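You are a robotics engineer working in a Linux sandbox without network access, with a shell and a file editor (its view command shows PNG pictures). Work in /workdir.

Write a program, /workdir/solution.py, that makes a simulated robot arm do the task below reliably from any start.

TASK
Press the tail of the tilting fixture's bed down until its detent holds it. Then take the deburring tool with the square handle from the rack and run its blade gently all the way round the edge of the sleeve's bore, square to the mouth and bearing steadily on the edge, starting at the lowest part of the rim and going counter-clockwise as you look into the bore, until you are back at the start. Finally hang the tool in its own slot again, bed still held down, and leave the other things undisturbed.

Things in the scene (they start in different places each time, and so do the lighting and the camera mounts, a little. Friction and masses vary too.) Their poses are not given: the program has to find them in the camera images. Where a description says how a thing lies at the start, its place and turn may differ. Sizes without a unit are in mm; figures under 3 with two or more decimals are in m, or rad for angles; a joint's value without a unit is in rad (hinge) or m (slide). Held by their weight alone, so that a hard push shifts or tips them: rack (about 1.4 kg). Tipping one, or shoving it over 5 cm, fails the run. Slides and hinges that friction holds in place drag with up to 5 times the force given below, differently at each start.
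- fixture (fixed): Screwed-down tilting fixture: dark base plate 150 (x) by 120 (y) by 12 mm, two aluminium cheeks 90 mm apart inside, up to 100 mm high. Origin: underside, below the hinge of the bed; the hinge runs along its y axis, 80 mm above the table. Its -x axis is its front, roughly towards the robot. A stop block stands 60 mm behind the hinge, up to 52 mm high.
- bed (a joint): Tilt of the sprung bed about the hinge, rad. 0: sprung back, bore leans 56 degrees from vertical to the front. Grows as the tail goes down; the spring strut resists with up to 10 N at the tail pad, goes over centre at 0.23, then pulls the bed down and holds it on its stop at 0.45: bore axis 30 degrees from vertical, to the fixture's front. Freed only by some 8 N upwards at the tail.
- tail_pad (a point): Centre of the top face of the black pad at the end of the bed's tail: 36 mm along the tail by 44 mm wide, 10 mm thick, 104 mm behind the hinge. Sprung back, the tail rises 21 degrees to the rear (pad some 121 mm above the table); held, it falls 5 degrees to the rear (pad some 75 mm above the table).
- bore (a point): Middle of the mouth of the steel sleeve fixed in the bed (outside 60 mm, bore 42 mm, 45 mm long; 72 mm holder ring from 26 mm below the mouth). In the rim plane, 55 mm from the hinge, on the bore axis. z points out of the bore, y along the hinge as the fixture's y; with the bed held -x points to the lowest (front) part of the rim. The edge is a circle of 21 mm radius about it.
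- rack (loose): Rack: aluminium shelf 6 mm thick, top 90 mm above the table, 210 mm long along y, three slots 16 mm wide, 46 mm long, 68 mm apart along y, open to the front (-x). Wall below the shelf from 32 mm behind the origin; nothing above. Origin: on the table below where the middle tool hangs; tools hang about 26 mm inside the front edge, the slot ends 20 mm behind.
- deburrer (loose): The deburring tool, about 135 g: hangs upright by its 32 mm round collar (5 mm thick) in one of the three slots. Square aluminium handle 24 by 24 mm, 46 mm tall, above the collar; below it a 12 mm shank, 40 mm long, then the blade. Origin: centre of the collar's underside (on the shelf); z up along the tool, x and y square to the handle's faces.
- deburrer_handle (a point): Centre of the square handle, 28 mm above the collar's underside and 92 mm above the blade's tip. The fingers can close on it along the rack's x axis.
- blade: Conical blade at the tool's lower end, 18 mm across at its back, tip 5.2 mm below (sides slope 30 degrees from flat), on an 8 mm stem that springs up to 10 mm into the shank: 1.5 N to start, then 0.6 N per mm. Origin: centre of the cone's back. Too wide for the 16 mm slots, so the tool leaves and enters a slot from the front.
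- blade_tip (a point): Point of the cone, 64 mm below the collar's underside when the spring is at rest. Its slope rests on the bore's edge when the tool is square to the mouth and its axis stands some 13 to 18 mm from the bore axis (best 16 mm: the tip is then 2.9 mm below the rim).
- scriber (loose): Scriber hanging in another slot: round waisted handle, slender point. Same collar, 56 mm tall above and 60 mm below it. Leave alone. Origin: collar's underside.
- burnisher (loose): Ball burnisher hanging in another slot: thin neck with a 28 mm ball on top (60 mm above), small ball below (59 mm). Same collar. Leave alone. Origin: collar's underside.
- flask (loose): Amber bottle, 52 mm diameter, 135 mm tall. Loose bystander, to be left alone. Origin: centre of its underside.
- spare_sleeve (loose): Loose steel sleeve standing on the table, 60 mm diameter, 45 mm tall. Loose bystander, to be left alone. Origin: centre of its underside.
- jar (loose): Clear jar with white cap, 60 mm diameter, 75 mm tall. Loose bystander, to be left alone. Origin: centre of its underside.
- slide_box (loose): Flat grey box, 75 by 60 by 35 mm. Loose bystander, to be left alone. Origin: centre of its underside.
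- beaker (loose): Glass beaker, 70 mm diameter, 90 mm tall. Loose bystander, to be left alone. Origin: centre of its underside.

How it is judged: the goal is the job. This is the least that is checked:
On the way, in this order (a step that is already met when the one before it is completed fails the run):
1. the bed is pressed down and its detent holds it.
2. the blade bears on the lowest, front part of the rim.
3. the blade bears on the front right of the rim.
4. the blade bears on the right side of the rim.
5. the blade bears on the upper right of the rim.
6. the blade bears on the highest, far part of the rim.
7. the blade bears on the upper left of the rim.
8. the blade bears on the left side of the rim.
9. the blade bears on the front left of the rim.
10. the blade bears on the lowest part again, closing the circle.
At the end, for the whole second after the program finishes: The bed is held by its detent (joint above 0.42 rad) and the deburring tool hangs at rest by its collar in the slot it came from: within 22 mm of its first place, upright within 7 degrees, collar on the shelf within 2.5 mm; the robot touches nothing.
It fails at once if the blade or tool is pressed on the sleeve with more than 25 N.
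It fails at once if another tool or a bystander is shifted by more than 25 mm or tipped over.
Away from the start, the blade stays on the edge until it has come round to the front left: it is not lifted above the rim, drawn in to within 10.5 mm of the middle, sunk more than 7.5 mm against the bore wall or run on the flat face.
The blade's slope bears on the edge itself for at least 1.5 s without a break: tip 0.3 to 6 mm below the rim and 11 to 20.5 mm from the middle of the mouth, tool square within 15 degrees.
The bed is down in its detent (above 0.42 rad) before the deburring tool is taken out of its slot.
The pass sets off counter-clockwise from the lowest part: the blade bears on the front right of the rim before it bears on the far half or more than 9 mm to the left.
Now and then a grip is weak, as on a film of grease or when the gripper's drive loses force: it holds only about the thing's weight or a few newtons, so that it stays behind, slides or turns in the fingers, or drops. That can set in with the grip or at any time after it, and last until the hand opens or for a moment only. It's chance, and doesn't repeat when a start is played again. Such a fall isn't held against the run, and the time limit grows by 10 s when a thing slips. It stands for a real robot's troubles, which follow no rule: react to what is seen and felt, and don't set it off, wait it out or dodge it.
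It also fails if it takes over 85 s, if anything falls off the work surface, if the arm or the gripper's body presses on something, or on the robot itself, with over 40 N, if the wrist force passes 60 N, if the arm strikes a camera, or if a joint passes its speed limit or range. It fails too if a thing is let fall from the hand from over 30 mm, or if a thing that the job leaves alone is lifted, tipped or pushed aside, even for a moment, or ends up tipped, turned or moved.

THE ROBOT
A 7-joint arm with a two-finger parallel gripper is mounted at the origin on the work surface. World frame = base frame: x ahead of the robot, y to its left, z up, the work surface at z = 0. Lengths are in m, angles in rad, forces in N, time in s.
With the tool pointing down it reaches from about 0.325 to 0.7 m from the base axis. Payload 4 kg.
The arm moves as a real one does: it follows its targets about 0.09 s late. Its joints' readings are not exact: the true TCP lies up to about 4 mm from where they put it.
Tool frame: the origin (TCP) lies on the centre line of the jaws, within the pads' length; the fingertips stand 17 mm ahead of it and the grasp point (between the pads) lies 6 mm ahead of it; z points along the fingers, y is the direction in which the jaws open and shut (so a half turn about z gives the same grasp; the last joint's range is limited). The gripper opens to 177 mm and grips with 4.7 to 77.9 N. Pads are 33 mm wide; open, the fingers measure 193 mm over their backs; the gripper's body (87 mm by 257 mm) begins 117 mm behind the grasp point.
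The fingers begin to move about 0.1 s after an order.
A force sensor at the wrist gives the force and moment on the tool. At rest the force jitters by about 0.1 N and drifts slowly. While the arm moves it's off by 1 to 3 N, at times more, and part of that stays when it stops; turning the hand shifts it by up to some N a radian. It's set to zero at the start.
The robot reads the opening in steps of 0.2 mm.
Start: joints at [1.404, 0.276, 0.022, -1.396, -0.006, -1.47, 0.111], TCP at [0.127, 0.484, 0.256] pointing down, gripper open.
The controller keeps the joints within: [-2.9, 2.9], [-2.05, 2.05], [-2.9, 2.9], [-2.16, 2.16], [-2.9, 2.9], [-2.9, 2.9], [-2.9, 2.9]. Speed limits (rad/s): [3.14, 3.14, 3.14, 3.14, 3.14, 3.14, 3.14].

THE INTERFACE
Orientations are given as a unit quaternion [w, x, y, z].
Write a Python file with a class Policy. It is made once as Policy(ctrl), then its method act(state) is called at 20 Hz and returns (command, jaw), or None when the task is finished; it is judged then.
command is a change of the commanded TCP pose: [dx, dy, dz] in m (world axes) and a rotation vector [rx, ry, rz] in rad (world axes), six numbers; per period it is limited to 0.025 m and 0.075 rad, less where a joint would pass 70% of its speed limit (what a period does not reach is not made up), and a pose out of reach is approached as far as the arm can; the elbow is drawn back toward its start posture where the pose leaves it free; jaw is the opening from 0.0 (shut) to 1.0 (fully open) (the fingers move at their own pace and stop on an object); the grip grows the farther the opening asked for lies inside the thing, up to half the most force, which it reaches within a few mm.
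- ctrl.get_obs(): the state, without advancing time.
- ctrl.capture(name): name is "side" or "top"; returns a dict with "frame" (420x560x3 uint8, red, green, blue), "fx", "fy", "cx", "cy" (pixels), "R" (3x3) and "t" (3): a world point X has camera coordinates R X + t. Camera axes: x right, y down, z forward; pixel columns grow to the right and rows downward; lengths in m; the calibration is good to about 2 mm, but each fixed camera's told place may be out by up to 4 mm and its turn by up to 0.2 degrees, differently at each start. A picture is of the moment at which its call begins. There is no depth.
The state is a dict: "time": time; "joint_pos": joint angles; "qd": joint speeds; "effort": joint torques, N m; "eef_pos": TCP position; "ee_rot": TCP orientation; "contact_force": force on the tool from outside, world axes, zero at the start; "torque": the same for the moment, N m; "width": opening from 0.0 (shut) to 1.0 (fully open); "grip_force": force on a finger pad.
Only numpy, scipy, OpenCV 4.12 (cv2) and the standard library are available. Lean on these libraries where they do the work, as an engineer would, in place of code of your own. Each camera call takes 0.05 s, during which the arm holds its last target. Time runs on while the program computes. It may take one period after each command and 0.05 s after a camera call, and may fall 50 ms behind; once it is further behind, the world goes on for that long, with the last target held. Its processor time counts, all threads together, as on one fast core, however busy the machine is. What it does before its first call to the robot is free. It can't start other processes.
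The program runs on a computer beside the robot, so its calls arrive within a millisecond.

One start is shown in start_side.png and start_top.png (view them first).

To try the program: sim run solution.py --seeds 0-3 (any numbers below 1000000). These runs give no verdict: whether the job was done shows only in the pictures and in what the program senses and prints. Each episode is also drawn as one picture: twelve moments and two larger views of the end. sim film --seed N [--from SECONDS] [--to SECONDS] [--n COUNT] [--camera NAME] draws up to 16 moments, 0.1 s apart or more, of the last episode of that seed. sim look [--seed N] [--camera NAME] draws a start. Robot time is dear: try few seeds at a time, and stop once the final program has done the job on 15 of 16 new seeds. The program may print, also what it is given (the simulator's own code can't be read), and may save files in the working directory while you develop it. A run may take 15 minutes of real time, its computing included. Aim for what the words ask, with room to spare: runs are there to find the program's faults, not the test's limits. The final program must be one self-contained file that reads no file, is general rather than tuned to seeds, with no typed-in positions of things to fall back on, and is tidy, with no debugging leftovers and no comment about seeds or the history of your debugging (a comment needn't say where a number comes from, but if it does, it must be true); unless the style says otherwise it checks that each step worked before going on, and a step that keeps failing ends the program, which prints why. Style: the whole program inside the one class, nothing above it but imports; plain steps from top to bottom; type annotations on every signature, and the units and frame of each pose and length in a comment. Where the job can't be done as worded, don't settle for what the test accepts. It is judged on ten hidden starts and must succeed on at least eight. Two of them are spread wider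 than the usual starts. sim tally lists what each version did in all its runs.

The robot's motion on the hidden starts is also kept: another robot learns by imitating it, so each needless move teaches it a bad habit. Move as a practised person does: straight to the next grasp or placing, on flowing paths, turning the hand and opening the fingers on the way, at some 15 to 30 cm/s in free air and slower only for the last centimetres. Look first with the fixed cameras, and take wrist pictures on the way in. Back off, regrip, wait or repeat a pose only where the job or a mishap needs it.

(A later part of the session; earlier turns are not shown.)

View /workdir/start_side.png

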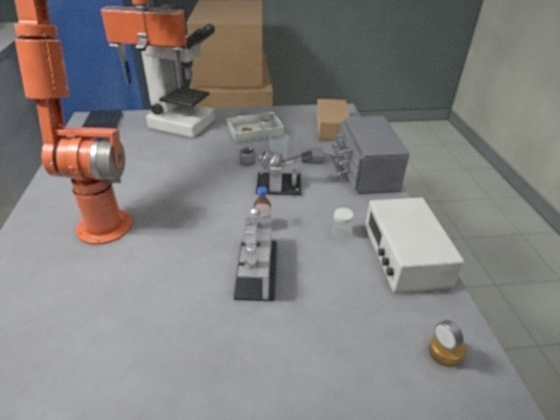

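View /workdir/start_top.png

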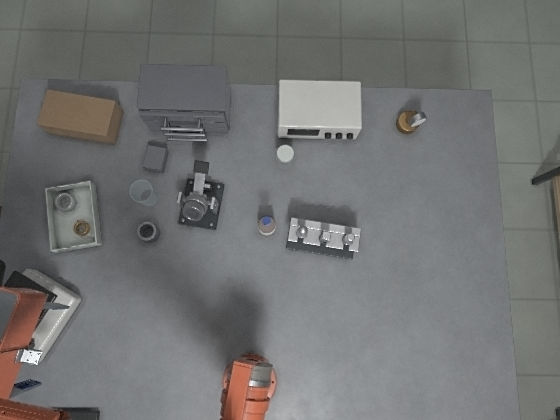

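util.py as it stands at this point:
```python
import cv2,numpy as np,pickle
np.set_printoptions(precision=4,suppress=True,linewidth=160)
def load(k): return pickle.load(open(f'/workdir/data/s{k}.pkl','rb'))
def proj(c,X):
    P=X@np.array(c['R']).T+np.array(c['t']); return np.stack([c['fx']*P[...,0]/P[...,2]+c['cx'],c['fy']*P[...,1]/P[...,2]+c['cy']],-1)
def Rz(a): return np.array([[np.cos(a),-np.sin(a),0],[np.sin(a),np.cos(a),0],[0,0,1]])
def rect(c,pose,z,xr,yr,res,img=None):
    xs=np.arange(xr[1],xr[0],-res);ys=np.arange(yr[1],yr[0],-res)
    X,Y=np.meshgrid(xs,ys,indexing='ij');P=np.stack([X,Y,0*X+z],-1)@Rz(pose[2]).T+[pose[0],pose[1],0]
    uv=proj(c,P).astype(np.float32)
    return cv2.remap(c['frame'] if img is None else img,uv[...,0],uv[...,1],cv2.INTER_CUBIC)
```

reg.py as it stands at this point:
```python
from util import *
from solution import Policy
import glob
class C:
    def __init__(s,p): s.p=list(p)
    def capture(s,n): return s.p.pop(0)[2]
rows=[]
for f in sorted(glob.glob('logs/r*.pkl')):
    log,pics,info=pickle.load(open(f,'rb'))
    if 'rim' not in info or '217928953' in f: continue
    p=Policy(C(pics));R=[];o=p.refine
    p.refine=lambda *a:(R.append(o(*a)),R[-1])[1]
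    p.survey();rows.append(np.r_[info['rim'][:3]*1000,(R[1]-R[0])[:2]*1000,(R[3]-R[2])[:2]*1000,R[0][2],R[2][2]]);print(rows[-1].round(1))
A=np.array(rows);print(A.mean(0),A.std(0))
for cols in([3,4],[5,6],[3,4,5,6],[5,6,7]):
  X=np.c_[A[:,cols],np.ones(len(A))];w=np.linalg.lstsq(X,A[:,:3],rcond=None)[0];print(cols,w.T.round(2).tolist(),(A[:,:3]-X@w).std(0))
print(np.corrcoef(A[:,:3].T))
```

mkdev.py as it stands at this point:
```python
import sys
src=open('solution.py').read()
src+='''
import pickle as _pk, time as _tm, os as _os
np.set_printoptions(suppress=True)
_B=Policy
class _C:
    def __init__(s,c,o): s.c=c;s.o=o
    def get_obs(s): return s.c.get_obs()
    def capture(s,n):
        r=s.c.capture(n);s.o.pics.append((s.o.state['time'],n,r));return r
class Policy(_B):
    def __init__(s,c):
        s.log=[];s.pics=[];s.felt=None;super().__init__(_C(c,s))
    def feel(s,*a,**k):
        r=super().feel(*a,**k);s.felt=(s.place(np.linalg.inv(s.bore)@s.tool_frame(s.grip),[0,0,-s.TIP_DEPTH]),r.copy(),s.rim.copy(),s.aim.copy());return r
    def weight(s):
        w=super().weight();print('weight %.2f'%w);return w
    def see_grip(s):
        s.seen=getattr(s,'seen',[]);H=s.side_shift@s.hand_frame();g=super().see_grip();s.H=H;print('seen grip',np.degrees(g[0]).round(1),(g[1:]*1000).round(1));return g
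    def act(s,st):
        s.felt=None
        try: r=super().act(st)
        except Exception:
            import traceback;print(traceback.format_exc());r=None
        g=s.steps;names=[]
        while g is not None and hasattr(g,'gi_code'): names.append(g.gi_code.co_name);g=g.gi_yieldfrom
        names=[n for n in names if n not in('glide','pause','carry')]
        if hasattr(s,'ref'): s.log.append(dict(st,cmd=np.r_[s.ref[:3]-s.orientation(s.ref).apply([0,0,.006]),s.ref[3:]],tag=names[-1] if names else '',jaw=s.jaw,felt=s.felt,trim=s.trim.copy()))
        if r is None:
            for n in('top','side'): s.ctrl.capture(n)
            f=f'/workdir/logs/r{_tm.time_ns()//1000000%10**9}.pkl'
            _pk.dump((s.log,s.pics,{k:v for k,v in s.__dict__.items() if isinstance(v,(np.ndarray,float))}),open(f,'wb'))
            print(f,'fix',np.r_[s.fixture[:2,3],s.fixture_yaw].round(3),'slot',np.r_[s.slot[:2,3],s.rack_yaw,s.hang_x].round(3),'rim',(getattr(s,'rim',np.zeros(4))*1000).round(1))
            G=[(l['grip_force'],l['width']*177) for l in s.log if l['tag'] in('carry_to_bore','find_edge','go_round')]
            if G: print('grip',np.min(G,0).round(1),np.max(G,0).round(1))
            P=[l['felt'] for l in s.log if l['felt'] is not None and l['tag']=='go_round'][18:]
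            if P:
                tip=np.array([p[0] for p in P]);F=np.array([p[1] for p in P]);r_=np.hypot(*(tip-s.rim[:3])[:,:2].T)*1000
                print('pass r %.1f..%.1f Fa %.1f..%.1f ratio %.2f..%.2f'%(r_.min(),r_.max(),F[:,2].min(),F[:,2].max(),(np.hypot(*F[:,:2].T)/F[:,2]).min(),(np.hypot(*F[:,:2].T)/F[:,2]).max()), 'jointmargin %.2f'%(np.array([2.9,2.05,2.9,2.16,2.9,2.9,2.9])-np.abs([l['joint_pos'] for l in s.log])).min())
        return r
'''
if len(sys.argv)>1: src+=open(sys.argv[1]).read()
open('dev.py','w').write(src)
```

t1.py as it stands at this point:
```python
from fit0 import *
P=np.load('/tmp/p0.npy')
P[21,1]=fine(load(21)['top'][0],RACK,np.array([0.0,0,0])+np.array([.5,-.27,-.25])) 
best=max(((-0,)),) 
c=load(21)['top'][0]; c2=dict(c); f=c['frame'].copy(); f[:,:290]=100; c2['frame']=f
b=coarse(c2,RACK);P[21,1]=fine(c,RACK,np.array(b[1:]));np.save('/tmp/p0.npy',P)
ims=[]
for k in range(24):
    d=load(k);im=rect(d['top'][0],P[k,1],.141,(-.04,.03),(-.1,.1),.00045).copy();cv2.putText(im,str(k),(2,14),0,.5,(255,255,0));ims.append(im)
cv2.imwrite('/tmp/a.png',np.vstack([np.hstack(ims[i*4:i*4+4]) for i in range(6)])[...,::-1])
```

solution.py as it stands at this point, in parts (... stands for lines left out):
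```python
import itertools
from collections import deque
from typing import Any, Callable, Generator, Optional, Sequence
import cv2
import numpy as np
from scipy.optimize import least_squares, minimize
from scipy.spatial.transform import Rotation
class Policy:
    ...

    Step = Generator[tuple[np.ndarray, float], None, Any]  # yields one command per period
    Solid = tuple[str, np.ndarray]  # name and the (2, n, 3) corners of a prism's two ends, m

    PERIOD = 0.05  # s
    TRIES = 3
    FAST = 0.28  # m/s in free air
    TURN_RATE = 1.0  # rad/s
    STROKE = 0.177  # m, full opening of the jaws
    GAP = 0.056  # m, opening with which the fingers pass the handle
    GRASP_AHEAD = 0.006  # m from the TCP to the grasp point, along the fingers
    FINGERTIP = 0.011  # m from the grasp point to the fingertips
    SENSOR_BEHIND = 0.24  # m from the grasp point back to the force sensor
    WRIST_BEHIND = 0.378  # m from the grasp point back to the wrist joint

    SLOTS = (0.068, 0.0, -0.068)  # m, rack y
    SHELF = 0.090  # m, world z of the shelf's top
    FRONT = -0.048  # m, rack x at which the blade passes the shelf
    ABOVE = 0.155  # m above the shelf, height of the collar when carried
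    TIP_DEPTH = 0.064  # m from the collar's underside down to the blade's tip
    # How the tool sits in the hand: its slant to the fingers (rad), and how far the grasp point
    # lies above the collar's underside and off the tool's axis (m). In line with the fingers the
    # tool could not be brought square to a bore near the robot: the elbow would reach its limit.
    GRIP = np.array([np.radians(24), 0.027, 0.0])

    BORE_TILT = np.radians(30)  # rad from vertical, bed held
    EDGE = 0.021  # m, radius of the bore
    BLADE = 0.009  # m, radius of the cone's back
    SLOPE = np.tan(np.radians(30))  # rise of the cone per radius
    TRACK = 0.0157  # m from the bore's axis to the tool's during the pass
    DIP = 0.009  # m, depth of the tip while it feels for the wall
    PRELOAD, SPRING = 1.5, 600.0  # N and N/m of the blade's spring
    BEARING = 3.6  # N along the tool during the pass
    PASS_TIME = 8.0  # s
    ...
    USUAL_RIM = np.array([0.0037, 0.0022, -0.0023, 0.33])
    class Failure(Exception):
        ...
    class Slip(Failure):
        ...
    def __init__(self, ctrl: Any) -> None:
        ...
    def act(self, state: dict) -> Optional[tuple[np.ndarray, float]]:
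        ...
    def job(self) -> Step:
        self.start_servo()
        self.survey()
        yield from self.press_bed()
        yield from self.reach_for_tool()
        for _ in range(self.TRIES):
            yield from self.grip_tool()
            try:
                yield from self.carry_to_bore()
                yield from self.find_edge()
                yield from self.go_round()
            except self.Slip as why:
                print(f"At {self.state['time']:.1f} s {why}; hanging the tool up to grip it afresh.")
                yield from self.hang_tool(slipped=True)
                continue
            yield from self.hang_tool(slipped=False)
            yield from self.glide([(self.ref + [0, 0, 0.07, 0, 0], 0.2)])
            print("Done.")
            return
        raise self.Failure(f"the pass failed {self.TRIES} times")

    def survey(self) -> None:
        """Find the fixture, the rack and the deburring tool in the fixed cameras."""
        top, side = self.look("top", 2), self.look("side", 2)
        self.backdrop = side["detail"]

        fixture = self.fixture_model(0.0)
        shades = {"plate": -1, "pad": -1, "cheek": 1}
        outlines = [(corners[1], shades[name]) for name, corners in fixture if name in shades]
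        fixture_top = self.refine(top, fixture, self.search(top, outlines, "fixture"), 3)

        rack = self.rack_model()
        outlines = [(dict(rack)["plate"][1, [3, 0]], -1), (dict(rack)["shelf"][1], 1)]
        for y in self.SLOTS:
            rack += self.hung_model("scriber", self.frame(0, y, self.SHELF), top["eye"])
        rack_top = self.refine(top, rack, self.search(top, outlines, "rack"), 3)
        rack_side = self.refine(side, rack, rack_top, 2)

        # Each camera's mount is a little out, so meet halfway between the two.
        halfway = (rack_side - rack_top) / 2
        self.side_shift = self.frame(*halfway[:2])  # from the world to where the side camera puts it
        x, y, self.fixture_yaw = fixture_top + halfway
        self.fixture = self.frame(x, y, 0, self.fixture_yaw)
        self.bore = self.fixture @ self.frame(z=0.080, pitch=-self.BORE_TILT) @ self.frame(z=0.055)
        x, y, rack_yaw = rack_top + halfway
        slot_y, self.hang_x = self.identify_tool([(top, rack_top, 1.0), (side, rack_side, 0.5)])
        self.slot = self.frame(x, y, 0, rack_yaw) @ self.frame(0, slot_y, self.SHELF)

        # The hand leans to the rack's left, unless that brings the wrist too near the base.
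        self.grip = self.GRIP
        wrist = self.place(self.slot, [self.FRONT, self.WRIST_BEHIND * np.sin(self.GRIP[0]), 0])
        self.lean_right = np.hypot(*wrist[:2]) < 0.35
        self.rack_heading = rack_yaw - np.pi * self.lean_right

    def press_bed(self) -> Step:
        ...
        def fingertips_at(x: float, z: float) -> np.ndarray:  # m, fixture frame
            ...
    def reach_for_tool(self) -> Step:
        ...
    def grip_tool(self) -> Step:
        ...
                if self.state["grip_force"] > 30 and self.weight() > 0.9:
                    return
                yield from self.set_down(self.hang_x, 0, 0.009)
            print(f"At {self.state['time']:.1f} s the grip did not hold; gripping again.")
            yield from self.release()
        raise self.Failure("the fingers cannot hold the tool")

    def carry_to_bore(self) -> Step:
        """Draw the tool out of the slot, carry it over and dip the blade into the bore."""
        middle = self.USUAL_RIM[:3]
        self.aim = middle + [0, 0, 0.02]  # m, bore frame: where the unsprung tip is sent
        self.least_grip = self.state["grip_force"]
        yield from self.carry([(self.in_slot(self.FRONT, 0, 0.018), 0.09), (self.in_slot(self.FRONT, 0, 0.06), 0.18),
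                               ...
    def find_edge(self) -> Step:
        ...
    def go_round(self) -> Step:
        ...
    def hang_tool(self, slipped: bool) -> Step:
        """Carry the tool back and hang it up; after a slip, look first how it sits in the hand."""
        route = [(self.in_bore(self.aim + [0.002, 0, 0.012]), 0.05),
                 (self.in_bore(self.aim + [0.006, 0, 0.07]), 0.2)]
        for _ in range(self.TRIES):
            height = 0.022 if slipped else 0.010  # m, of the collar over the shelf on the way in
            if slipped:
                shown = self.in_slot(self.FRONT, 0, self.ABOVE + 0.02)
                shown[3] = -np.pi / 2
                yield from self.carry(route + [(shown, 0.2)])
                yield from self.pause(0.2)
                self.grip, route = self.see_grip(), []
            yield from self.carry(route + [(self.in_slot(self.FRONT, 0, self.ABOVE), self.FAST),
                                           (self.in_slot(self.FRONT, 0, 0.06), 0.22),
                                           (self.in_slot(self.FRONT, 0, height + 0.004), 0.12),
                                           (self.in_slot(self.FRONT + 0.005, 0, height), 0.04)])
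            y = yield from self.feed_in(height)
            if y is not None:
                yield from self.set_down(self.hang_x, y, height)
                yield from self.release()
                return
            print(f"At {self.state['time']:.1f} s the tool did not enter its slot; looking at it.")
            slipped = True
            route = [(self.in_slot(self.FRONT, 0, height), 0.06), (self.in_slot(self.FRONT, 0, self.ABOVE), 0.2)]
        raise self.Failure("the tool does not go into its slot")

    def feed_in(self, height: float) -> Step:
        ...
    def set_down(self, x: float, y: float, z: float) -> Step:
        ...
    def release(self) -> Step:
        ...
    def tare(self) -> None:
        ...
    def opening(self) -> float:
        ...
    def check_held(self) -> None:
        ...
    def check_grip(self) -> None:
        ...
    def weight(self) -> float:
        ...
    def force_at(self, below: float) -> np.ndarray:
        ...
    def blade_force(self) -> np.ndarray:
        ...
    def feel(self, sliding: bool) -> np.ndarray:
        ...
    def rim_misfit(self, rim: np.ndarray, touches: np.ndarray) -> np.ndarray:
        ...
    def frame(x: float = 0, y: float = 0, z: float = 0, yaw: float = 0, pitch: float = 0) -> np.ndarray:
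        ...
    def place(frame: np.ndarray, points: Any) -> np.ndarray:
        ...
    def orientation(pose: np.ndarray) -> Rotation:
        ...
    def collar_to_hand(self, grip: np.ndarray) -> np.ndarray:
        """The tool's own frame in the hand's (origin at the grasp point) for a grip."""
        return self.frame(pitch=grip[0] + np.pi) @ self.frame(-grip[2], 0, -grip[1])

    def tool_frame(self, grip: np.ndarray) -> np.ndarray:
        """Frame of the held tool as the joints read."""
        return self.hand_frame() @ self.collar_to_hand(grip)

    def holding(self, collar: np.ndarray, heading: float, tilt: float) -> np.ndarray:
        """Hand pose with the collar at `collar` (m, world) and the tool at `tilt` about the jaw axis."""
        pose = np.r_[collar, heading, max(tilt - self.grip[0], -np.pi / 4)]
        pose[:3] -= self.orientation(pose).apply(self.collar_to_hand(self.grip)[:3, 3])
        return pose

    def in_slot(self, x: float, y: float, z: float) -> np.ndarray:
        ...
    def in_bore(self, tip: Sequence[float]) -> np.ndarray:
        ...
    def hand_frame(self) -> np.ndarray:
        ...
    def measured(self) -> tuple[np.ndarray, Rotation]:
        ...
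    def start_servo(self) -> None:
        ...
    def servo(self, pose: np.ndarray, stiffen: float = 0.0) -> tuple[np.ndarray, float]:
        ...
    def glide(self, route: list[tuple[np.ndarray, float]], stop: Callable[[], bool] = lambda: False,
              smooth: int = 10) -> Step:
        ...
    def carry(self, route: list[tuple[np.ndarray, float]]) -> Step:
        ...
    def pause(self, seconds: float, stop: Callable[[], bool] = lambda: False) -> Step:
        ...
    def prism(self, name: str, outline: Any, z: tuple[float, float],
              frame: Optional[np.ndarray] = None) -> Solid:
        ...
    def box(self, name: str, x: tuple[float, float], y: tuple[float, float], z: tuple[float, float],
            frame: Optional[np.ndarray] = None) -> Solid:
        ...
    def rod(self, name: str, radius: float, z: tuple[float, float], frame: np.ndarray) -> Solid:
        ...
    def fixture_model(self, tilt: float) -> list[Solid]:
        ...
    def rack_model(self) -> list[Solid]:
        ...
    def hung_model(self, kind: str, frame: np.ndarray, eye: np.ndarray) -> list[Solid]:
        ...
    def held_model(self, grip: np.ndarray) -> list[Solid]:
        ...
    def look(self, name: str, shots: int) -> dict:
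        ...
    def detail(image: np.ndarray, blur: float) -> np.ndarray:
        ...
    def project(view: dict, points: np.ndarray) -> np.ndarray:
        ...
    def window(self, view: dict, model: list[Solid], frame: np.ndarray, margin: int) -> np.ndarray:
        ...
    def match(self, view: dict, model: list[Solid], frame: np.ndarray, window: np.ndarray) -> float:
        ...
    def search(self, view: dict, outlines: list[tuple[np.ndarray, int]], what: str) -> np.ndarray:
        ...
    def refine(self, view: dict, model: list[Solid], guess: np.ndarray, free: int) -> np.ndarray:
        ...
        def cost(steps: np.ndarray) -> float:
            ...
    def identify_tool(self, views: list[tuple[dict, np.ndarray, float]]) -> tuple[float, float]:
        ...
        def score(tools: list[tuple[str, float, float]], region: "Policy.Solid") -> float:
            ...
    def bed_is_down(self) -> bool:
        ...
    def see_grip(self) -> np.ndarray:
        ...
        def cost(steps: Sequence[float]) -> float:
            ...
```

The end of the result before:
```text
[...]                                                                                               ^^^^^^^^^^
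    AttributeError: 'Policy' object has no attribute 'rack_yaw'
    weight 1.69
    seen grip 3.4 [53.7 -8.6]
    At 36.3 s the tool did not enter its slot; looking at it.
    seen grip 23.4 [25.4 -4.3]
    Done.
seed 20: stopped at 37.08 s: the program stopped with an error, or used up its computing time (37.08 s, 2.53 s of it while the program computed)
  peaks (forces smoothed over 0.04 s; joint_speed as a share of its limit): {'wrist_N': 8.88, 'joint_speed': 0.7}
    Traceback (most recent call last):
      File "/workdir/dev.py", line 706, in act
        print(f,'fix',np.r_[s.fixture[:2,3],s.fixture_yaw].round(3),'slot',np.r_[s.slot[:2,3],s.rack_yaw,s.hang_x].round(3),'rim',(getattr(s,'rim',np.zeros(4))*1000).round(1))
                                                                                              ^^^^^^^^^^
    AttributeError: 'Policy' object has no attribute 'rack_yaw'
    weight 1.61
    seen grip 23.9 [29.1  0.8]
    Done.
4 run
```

```bash
cd /workdir; sed -i 's/s.rack_yaw/s.rack_heading/' mkdev.py; cat > sg.py <<'E'
from util import *
from solution import Policy
import glob,sys,itertools
from scipy.optimize import minimize
class C:
    def __init__(s,p): s.p=list(p)
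    def capture(s,n): return s.p.pop(0)[2]
ims=[]
for f in sorted(glob.glob('logs/r*.pkl')):
    log,pics,info=pickle.load(open(f,'rb'))
    if 'H' not in info: continue
    for i in range(5,len(pics)-3,2):
      p=Policy(C(pics[i:i+2]));p.state=min(log,key=lambda l:abs(l['time']-pics[i][0]));p.side_shift=info['side_shift'];H=p.side_shift@p.hand_frame()
      v=p.look('side',2);w=p.window(v,[p.box("",(-50,100),(-10,10),(-10,125))],H,3);row=[]
      im=cv2.resize(pics[i][2]['frame'][w[1]:w[3],w[0]:w[2],::-1],(300,300),interpolation=cv2.INTER_CUBIC)
      d=(v['detail']-info['backdrop'])[w[1]:w[3],w[0]:w[2]];d=cv2.cvtColor(cv2.resize(np.clip(d*500+128,0,255).astype(np.uint8),(300,300),interpolation=cv2.INTER_CUBIC),cv2.COLOR_GRAY2BGR)
      o=im.copy()
      for n,P in p.held_model(p.GRIP):
        uv=((p.project(v,p.place(H,P.reshape(-1,3)))-w[:2]+.5)*300/(w[2:]-w[:2])).astype(np.int32);cv2.polylines(o,[cv2.convexHull(uv)],True,(0,255,0))
      ims.append(np.vstack([im,o,d]))
      for sub in(0,1):
        vv=dict(v,detail=v['detail']-sub*info['backdrop']);unit=np.array([.08,.005,.005])
        cost=lambda st:-p.match(vv,p.held_model(p.GRIP+unit*st),H,w)
        R=sorted((cost(s),s) for s in itertools.product(range(-7,8),range(-2,6),(-1.5,0,1.5)))
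        print(f,sub,[(round(a),b) for a,b in R[:3]],[(round(a),b) for a,b in R if abs(b[0])>2 or abs(b[1])>2][:1])
cv2.imwrite('/tmp/a.png',np.hstack(ims[-6:]))
E
OMP_NUM_THREADS=1 python3 sg.py
```

View /tmp/a.png

```text
logs/r218334589.pkl 0 [(-548, (-1, 0, 0)), (-491, (0, 0, 0)), (-455, (-1, 1, 0))] [(-383, (-3, 0, 0))]
logs/r218334589.pkl 1 [(-550, (-1, 0, 0)), (-492, (0, 0, 0)), (-455, (-1, -1, 0))] [(-381, (-3, 0, 0))]
logs/r218336801.pkl 0 [(-157, (0, 0, 0)), (-149, (0, 1, 0)), (-145, (1, 0, -1.5))] [(-110, (-4, -2, 0))]
logs/r218336801.pkl 1 [(-226, (0, 0, 0)), (-212, (1, 0, -1.5)), (-155, (-1, 0, 1.5))] [(-111, (3, 0, -1.5))]
logs/r218338428.pkl 0 [(-146, (-1, -2, 0)), (-145, (-2, -2, 0)), (-141, (-1, -1, 0))] [(-116, (3, 0, -1.5))]
logs/r218338428.pkl 1 [(-139, (-1, -2, 0)), (-139, (-2, -2, 0)), (-134, (-1, -1, 0))] [(-107, (-3, -2, 0))]
logs/r218346173.pkl 0 [(-119, (-5, 5, -1.5)), (-99, (-1, -1, 0)), (-96, (-5, 4, -1.5))] [(-119, (-5, 5, -1.5))]
logs/r218346173.pkl 1 [(-106, (-1, -1, 0)), (-103, (0, -1, -1.5)), (-101, (-1, 0, 0))] [(-85, (-6, -2, -1.5))]
logs/r218346173.pkl 0 [(-106, (-1, 0, 0)), (-104, (0, 0, -1.5)), (-101, (-1, -1, 0))] [(-65, (-7, 5, -1.5))]
logs/r218346173.pkl 1 [(-109, (-1, -1, 0)), (-102, (-1, 0, 0)), (-99, (0, 0, -1.5))] [(-70, (7, -2, -1.5))]
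```

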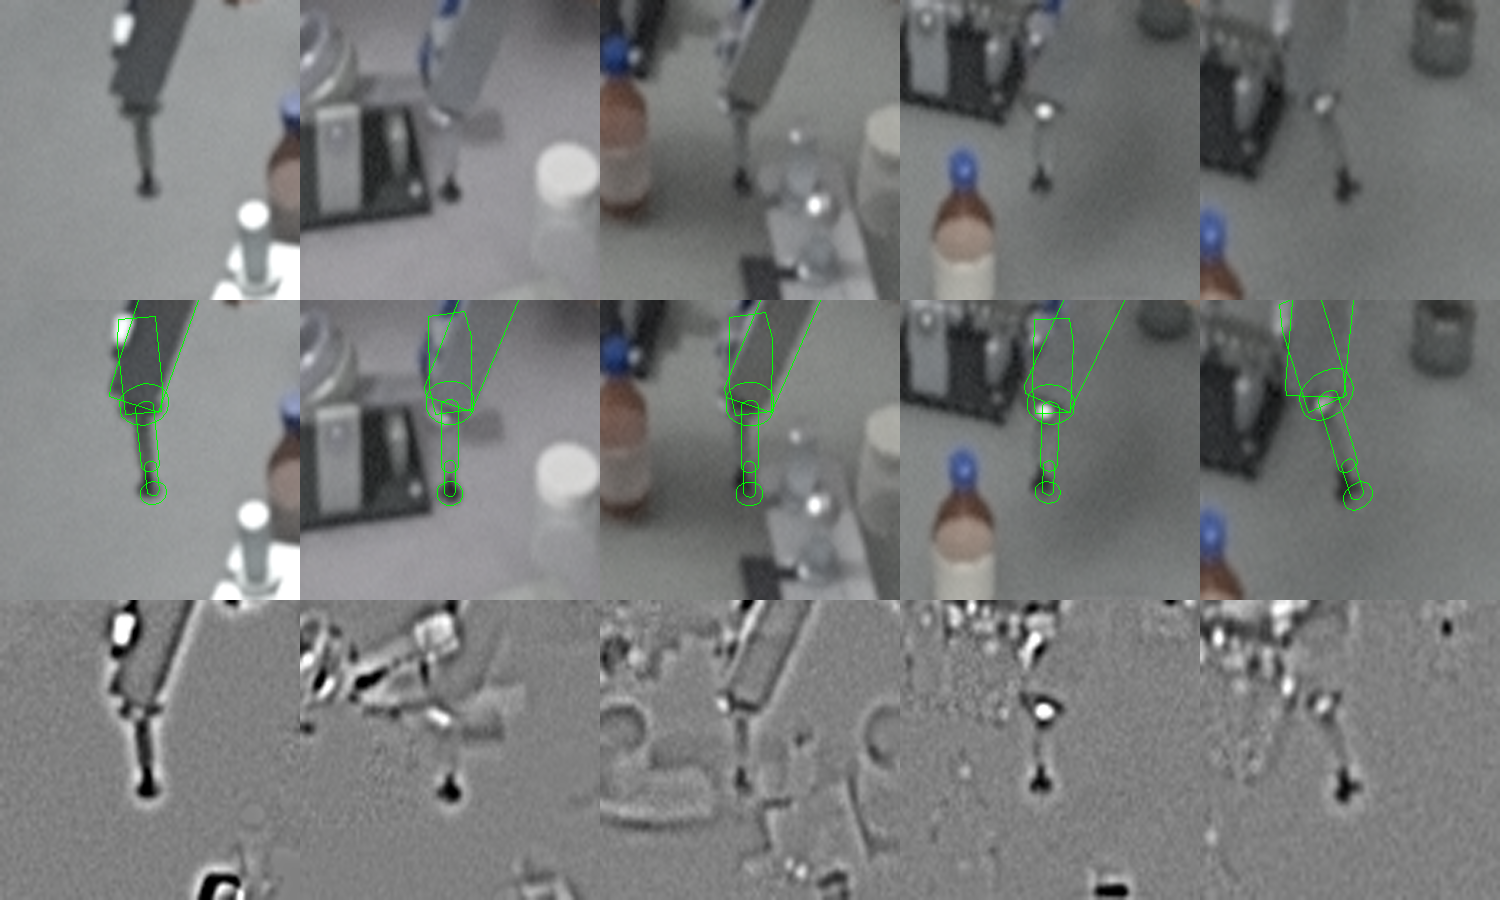

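```bash
cd /workdir; python3 - <<'E'
s=open('solution.py').read()
s=s.replace('''                shown = self.in_slot(self.FRONT, 0, self.ABOVE + 0.02)
                shown[3] = -np.pi / 2
                yield from self.carry(route + [(shown, 0.2)])
''','''                yield from self.carry(route + [(self.holding(self.SHOW, -np.pi / 2, 0.0), 0.2)])
''')
s=s.replace("    TIP_DEPTH =","    SHOW = (0.30, -0.28, 0.26)  # m, world: a collar held here has bare table behind it in the side view\n    TIP_DEPTH =")
s=s.replace("        self.backdrop = side[\"detail\"]\n","").replace("collar: np.ndarray, heading","collar: Sequence[float], heading")
s=s.replace("TURN_RATE = 1.0","TURN_RATE = 0.95")
open('solution.py','w').write(s)
E
cat > x_weak.py <<'E'
_D=Policy
class Policy(_D):
    # dev only: imitate weak grips by easing the jaws
    mode=None;on=False;used=False;n=0
    def act(s,st):
        if s.mode is None:
            for k in range(100):
                try: _os.mkdir(f'/workdir/logs/lock{k}');break
                except FileExistsError: pass
            s.mode=MODES[k%len(MODES)];print('MODE',s.mode)
        tag,delay,dur,ease,spoof=s.mode
        if s.on and spoof and st['width']*177<27: st=dict(st,grip_force=39.)
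        r=super().act(st)
        if r is None: return r
        if s.log[-1]['tag']==tag and not s.used:
            s.n+=1
            if s.n>delay: s.on=s.used=True;s.n=0;s.w0=min(st['width']*177,24.) if st['width']*177<27 else 24.
        elif s.on: s.n+=1
        if s.on and (r[1]>.2 or s.n>=dur): s.on=False
        return (r[0],(s.w0-ease)/177) if s.on else r
MODES=[('carry_to_bore',10,1e9,.2,True),('go_round',60,1e9,.2,True),('grip_tool',0,1e9,.3,False),('carry_to_bore',50,2,-.2,True)]
E
python3 mkdev.py x_weak.py; sim run dev.py --seeds 18-21 | grep -v -e printed; rmdir logs/lock*
```

```text
seed 18: ran (33.51 s, 1.01 s of it while the program computed)
  peaks (forces smoothed over 0.04 s; joint_speed as a share of its limit): {'wrist_N': 8.69, 'joint_speed': 0.61}
    MODE ('go_round', 60, 1000000000.0, 0.2, True)
    weight 1.33
    Done.
    /workdir/logs/r218415820.pkl fix [ 0.436  0.169 -0.335] slot [ 0.583 -0.312 -0.03   0.002] rim [  5.    0.   -1.6 338.7]
    grip [38.7 23.9] [39.  23.9]
    pass r 14.8..18.4 Fa 2.9..4.8 ratio 0.40..0.77 jointmargin 0.33
seed 19: ran (33.35 s, 0.9 s of it while the program computed)
  peaks (forces smoothed over 0.04 s; joint_speed as a share of its limit): {'wrist_N': 8.32, 'joint_speed': 0.59}
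    MODE ('carry_to_bore', 10, 1000000000.0, 0.2, True)
    weight 1.69
    Done.
    /workdir/logs/r218415032.pkl fix [ 0.42   0.211 -0.352] slot [ 0.529 -0.229 -0.048  0.002] rim [  3.4   0.7  -1.6 348.1]
    grip [38.8 23.9] [39.  23.9]
    pass r 14.9..18.4 Fa 2.7..4.7 ratio 0.47..0.81 jointmargin 0.35
seed 20: ran (35.01 s, 1.01 s of it while the program computed)
  peaks (forces smoothed over 0.04 s; joint_speed as a share of its limit): {'wrist_N': 8.88, 'joint_speed': 0.44}
    MODE ('grip_tool', 0, 1000000000.0, 0.3, False)
    At 9.3 s the grip did not hold; gripping again.
    weight 1.51
    Done.
    /workdir/logs/r218416262.pkl fix [ 0.467 -0.038  0.016] slot [ 0.584 -0.313  0.193  0.004] rim [  0.1   4.2  -1.3 344.2]
    grip [38.9 23.9] [38.9 23.9]
    pass r 15.3..19.0 Fa 3.0..4.5 ratio 0.49..0.87 jointmargin 0.26
seed 21: ran (32.67 s, 1.07 s of it while the program computed)
  peaks (forces smoothed over 0.04 s; joint_speed as a share of its limit): {'wrist_N': 7.9, 'joint_speed': 0.54}
    MODE ('carry_to_bore', 50, 2, -0.2, True)
    weight 8.44
    Done.
    /workdir/logs/r218415080.pkl fix [ 0.498  0.125 -0.339] slot [ 0.541 -0.228 -0.286  0.002] rim [  3.9   0.9   0.  280.2]
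    grip [38.9 23.7] [39.  23.7]
    pass r 14.7..17.6 Fa 3.2..4.2 ratio 0.43..0.76 jointmargin 0.42
seed 18 drawn, picture: /workdir/pics/film_57_18.png
seed 19 drawn, picture: /workdir/pics/film_57_19.png
seed 20 drawn, picture: /workdir/pics/film_57_20.png
seed 21 drawn, picture: /workdir/pics/film_57_21.png
4 run
```

```bash
cd /workdir; cat > w.py <<'E'
from util import *
import glob
for f in sorted(glob.glob('logs/r*.pkl')):
    log=pickle.load(open(f,'rb'))[0];G=np.array([l['grip_force'] for l in log]);W=np.array([np.r_[l['contact_force'],l['torque']] for l in log]);J=np.array([l['jaw'] for l in log])
    i=np.flatnonzero((J[1:]==0)&(J[:-1]>.2)&(J[:-1]<.5))
    if not len(i): continue
    i=i[-1]+1;j=next(k for k in range(i,len(log)) if log[k]['tag'] in('enter_bore','carry_to_bore'))
    tags=np.array([l['tag'] for l in log]);h=np.flatnonzero(np.isin(tags,['feed_in']))
    print(f[-8:],(W[j-3:j].mean(0)-W[i:i+3].mean(0)).round(2),'peak',np.abs(W[i:j+15,:3]-W[i:i+3,:3].mean(0)).max(0).round(1),'feed',np.abs(W[h,:3]-W[h[0]-3:h[0],:3].mean(0)).max(0).round(1) if len(h) else '',len(h))
E
python3 w.py
cat > x_skew.py <<'E'
_D=Policy
class Policy(_D):
    first=True
    def grip_tool(s):
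        if s.first:
            for k in range(100):
                try: _os.mkdir(f'/workdir/logs/lock{k}');break
                except FileExistsError: pass
            m=MODES[k%len(MODES)];print('TRUE',m);s.GRIP=np.array([np.radians(m[0]),m[1]/1000,m[2]/1000])
        yield from super().grip_tool()
    def in_bore(s,tip):
        if s.first: s.first=False;s.GRIP=s.grip=_D.GRIP
        return super().in_bore(tip)
MODES=[(5,27,0),(40,30,0),(24,44,0),(14,36,4)]
E
python3 mkdev.py x_skew.py; sim run dev.py --seeds 22-25 | grep -v -e printed; rmdir logs/lock*
```

```text
9438.pkl [ 0.15 -0.04 -1.51  0.13 -0.   -0.01] peak [2.  0.5 2.1] feed  0
0908.pkl [-0.2   0.04 -1.92  0.16 -0.01 -0.02] peak [1.2 1.3 3.5] feed  0
4614.pkl [-0.11 -0.02 -2.06  0.16  0.   -0.01] peak [1.1 0.9 2.3] feed  0
8344.pkl [ 0.33  1.28 -1.69  0.51 -0.16 -0.01] peak [2.3 2.7 5.1] feed  0
8953.pkl [-0.03  0.13 -1.64  0.15  0.01 -0.01] peak [1.7 0.6 2.8] feed  0
9313.pkl [-0.35 -0.35 -1.31  0.11 -0.01 -0.01] peak [1.3 1.1 4.1] feed  0
9753.pkl [-0.31 -0.27 -1.31  0.14 -0.02 -0.01] peak [0.6 1.  2.2] feed  0
8059.pkl [-0.1   0.47 -1.88  0.16  0.04 -0.01] peak [1.4 1.1 2.7] feed  0
8917.pkl [-0.09  0.18 -1.51  0.12  0.03  0.  ] peak [1.1 0.9 2.1] feed  0
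9268.pkl [-0.21  0.25 -1.72  0.2   0.   -0.02] peak [1.4 1.2 2.5] feed  0
0487.pkl [-0.23 -0.04 -1.41  0.1   0.04 -0.01] peak [1.  0.5 2.3] feed  0
1099.pkl [-0.51 -0.   -1.36  0.09 -0.01 -0.  ] peak [1.1 1.2 3.8] feed  0
2422.pkl [-0.14  0.06 -1.63  0.1  -0.04 -0.01] peak [1.8 0.9 3.6] feed  0
2574.pkl [-0.39  0.2  -1.74  0.13 -0.02 -0.01] peak [1.1 0.8 3. ] feed  0
3138.pkl [-0.13  0.21 -1.67  0.15  0.01 -0.01] peak [1.6 0.7 2.9] feed  0
8739.pkl [-0.46 -0.24 -1.66  0.13  0.04 -0.01] peak [1.1 0.8 4.1] feed  0
1775.pkl [-0.06  0.28 -1.29  0.1   0.01 -0.  ] peak [1.  0.5 3.6] feed  0
2161.pkl [-0.12 -0.01 -1.99  0.16  0.03 -0.  ] peak [2.2 0.9 3.1] feed  0
3907.pkl [-0.3   0.2  -1.86  0.2   0.04 -0.01] peak [1.3 2.  2.6] feed  0
4589.pkl [-0.44 -0.11 -1.45  0.12 -0.04 -0.02] peak [1.1 0.6 2.6] feed [1.3 1.3 0.9] 26
6801.pkl [-0.1  -0.28 -1.72  0.15  0.03 -0.02] peak [1.  1.  3.6] feed [1.5 1.3 0.9] 29
8428.pkl [ 0.2   0.03 -1.19  0.13 -0.02  0.01] peak [2.1 0.9 3.9] feed [1.8 2.7 0.9] 29
6173.pkl [ 0.01  0.09 -1.59  0.16 -0.02  0.  ] peak [0.8 0.7 2.8] feed [1.7 2.1 0.5] 100
5032.pkl [-0.08  0.14 -1.56  0.16 -0.02  0.  ] peak [0.8 0.6 2.7] feed [0.9 0.8 0.6] 25
5080.pkl [ 0.58  2.36 -1.83  0.79 -0.21 -0.03] peak [2.1 2.6 2.9] feed [0.4 0.7 0.5] 25
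5820.pkl [ 0.15 -0.21 -1.29  0.13 -0.02  0.01] peak [1.8 0.9 3.8] feed [1.  0.7 0.8] 24
6262.pkl [-0.09 -0.17 -1.53  0.15  0.03 -0.  ] peak [1.  0.4 2.6] feed [1.  0.5 0.7] 27
seed 22: ran (50.34 s, 2.59 s of it while the program computed)
  peaks (forces smoothed over 0.04 s; joint_speed as a share of its limit): {'wrist_N': 8.21, 'joint_speed': 0.44}
    TRUE (40, 30, 0)
    weight 4.80
    At 14.3 s the blade met the sleeve on its way into the bore; hanging the tool up to grip it afresh.
    seen grip 38.2 [28.8 -3.2]
    weight 1.20
    Done.
    /workdir/logs/r218474985.pkl fix [0.546 0.065 0.116] slot [ 0.47  -0.271  0.105  0.   ] rim [  2.5   2.4  -0.3 369.3]
    grip [38.9 23.9] [38.9 24.1]
    pass r 15.0..17.7 Fa 3.2..4.3 ratio 0.36..0.86 jointmargin 0.07
seed 23: ran (50.13 s, 2.48 s of it while the program computed)
  peaks (forces smoothed over 0.04 s; joint_speed as a share of its limit): {'wrist_N': 9.72, 'joint_speed': 0.48}
    TRUE (5, 27, 0)
    weight 1.74
    At 13.9 s the blade met the sleeve on its way into the bore; hanging the tool up to grip it afresh.
    seen grip 7.3 [23.2 -3.2]
    weight 1.51
    Done.
    /workdir/logs/r218472986.pkl fix [ 0.485  0.043 -0.312] slot [ 0.493 -0.168 -0.231  0.002] rim [ -4.4   6.1  -0.9 367.7]
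    grip [38.8 23.7] [38.9 23.9]
    pass r 14.8..18.0 Fa 3.2..4.5 ratio 0.42..0.86 jointmargin 0.31
seed 24: ran (48.03 s, 5.17 s of it while the program computed)
  peaks (forces smoothed over 0.04 s; joint_speed as a share of its limit): {'wrist_N': 9.23, 'joint_speed': 0.48}
    TRUE (14, 36, 4)
    weight 1.40
    At 14.4 s the blade met the sleeve on its way into the bore; hanging the tool up to grip it afresh.
    seen grip 13.5 [38.  -7.3]
    At 25.2 s the tool did not enter its slot; looking at it.
    seen grip 10.3 [39.  -3.5]
    At 36.0 s the tool did not enter its slot; looking at it.
    seen grip 11.5 [37.3 -5.4]
    At 46.6 s the tool did not enter its slot; looking at it.
    Stopped at 46.6 s: the tool does not go into its slot.
    /workdir/logs/r218474445.pkl fix [0.59  0.026 0.007] slot [ 0.495 -0.361 -0.298  0.006] rim [0. 0. 0. 0.]
    grip [38.9 23.9] [38.9 23.9]
seed 25: ran (54.07 s, 2.47 s of it while the program computed)
  peaks (forces smoothed over 0.04 s; joint_speed as a share of its limit): {'wrist_N': 8.41, 'joint_speed': 0.47}
    TRUE (24, 44, 0)
    weight 1.34
    At 17.3 s the blade did not come down on the edge; hanging the tool up to grip it afresh.
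    seen grip 24.1 [37.5 -5.2]
    weight 1.25
    Done.
    /workdir/logs/r218479387.pkl fix [ 0.513 -0.069 -0.105] slot [ 0.531 -0.432  0.089 -0.002] rim [  8.9   1.2  -3.7 281.4]
    grip [38.3 23.9] [38.8 24.3]
    pass r 15.6..17.6 Fa 3.1..4.2 ratio 0.47..0.88 jointmargin 0.39
seed 22 drawn, picture: /workdir/pics/film_61_22.png
seed 23 drawn, picture: /workdir/pics/film_61_23.png
seed 24 drawn, picture: /workdir/pics/film_61_24.png
seed 25 drawn, picture: /workdir/pics/film_61_25.png
4 run
```

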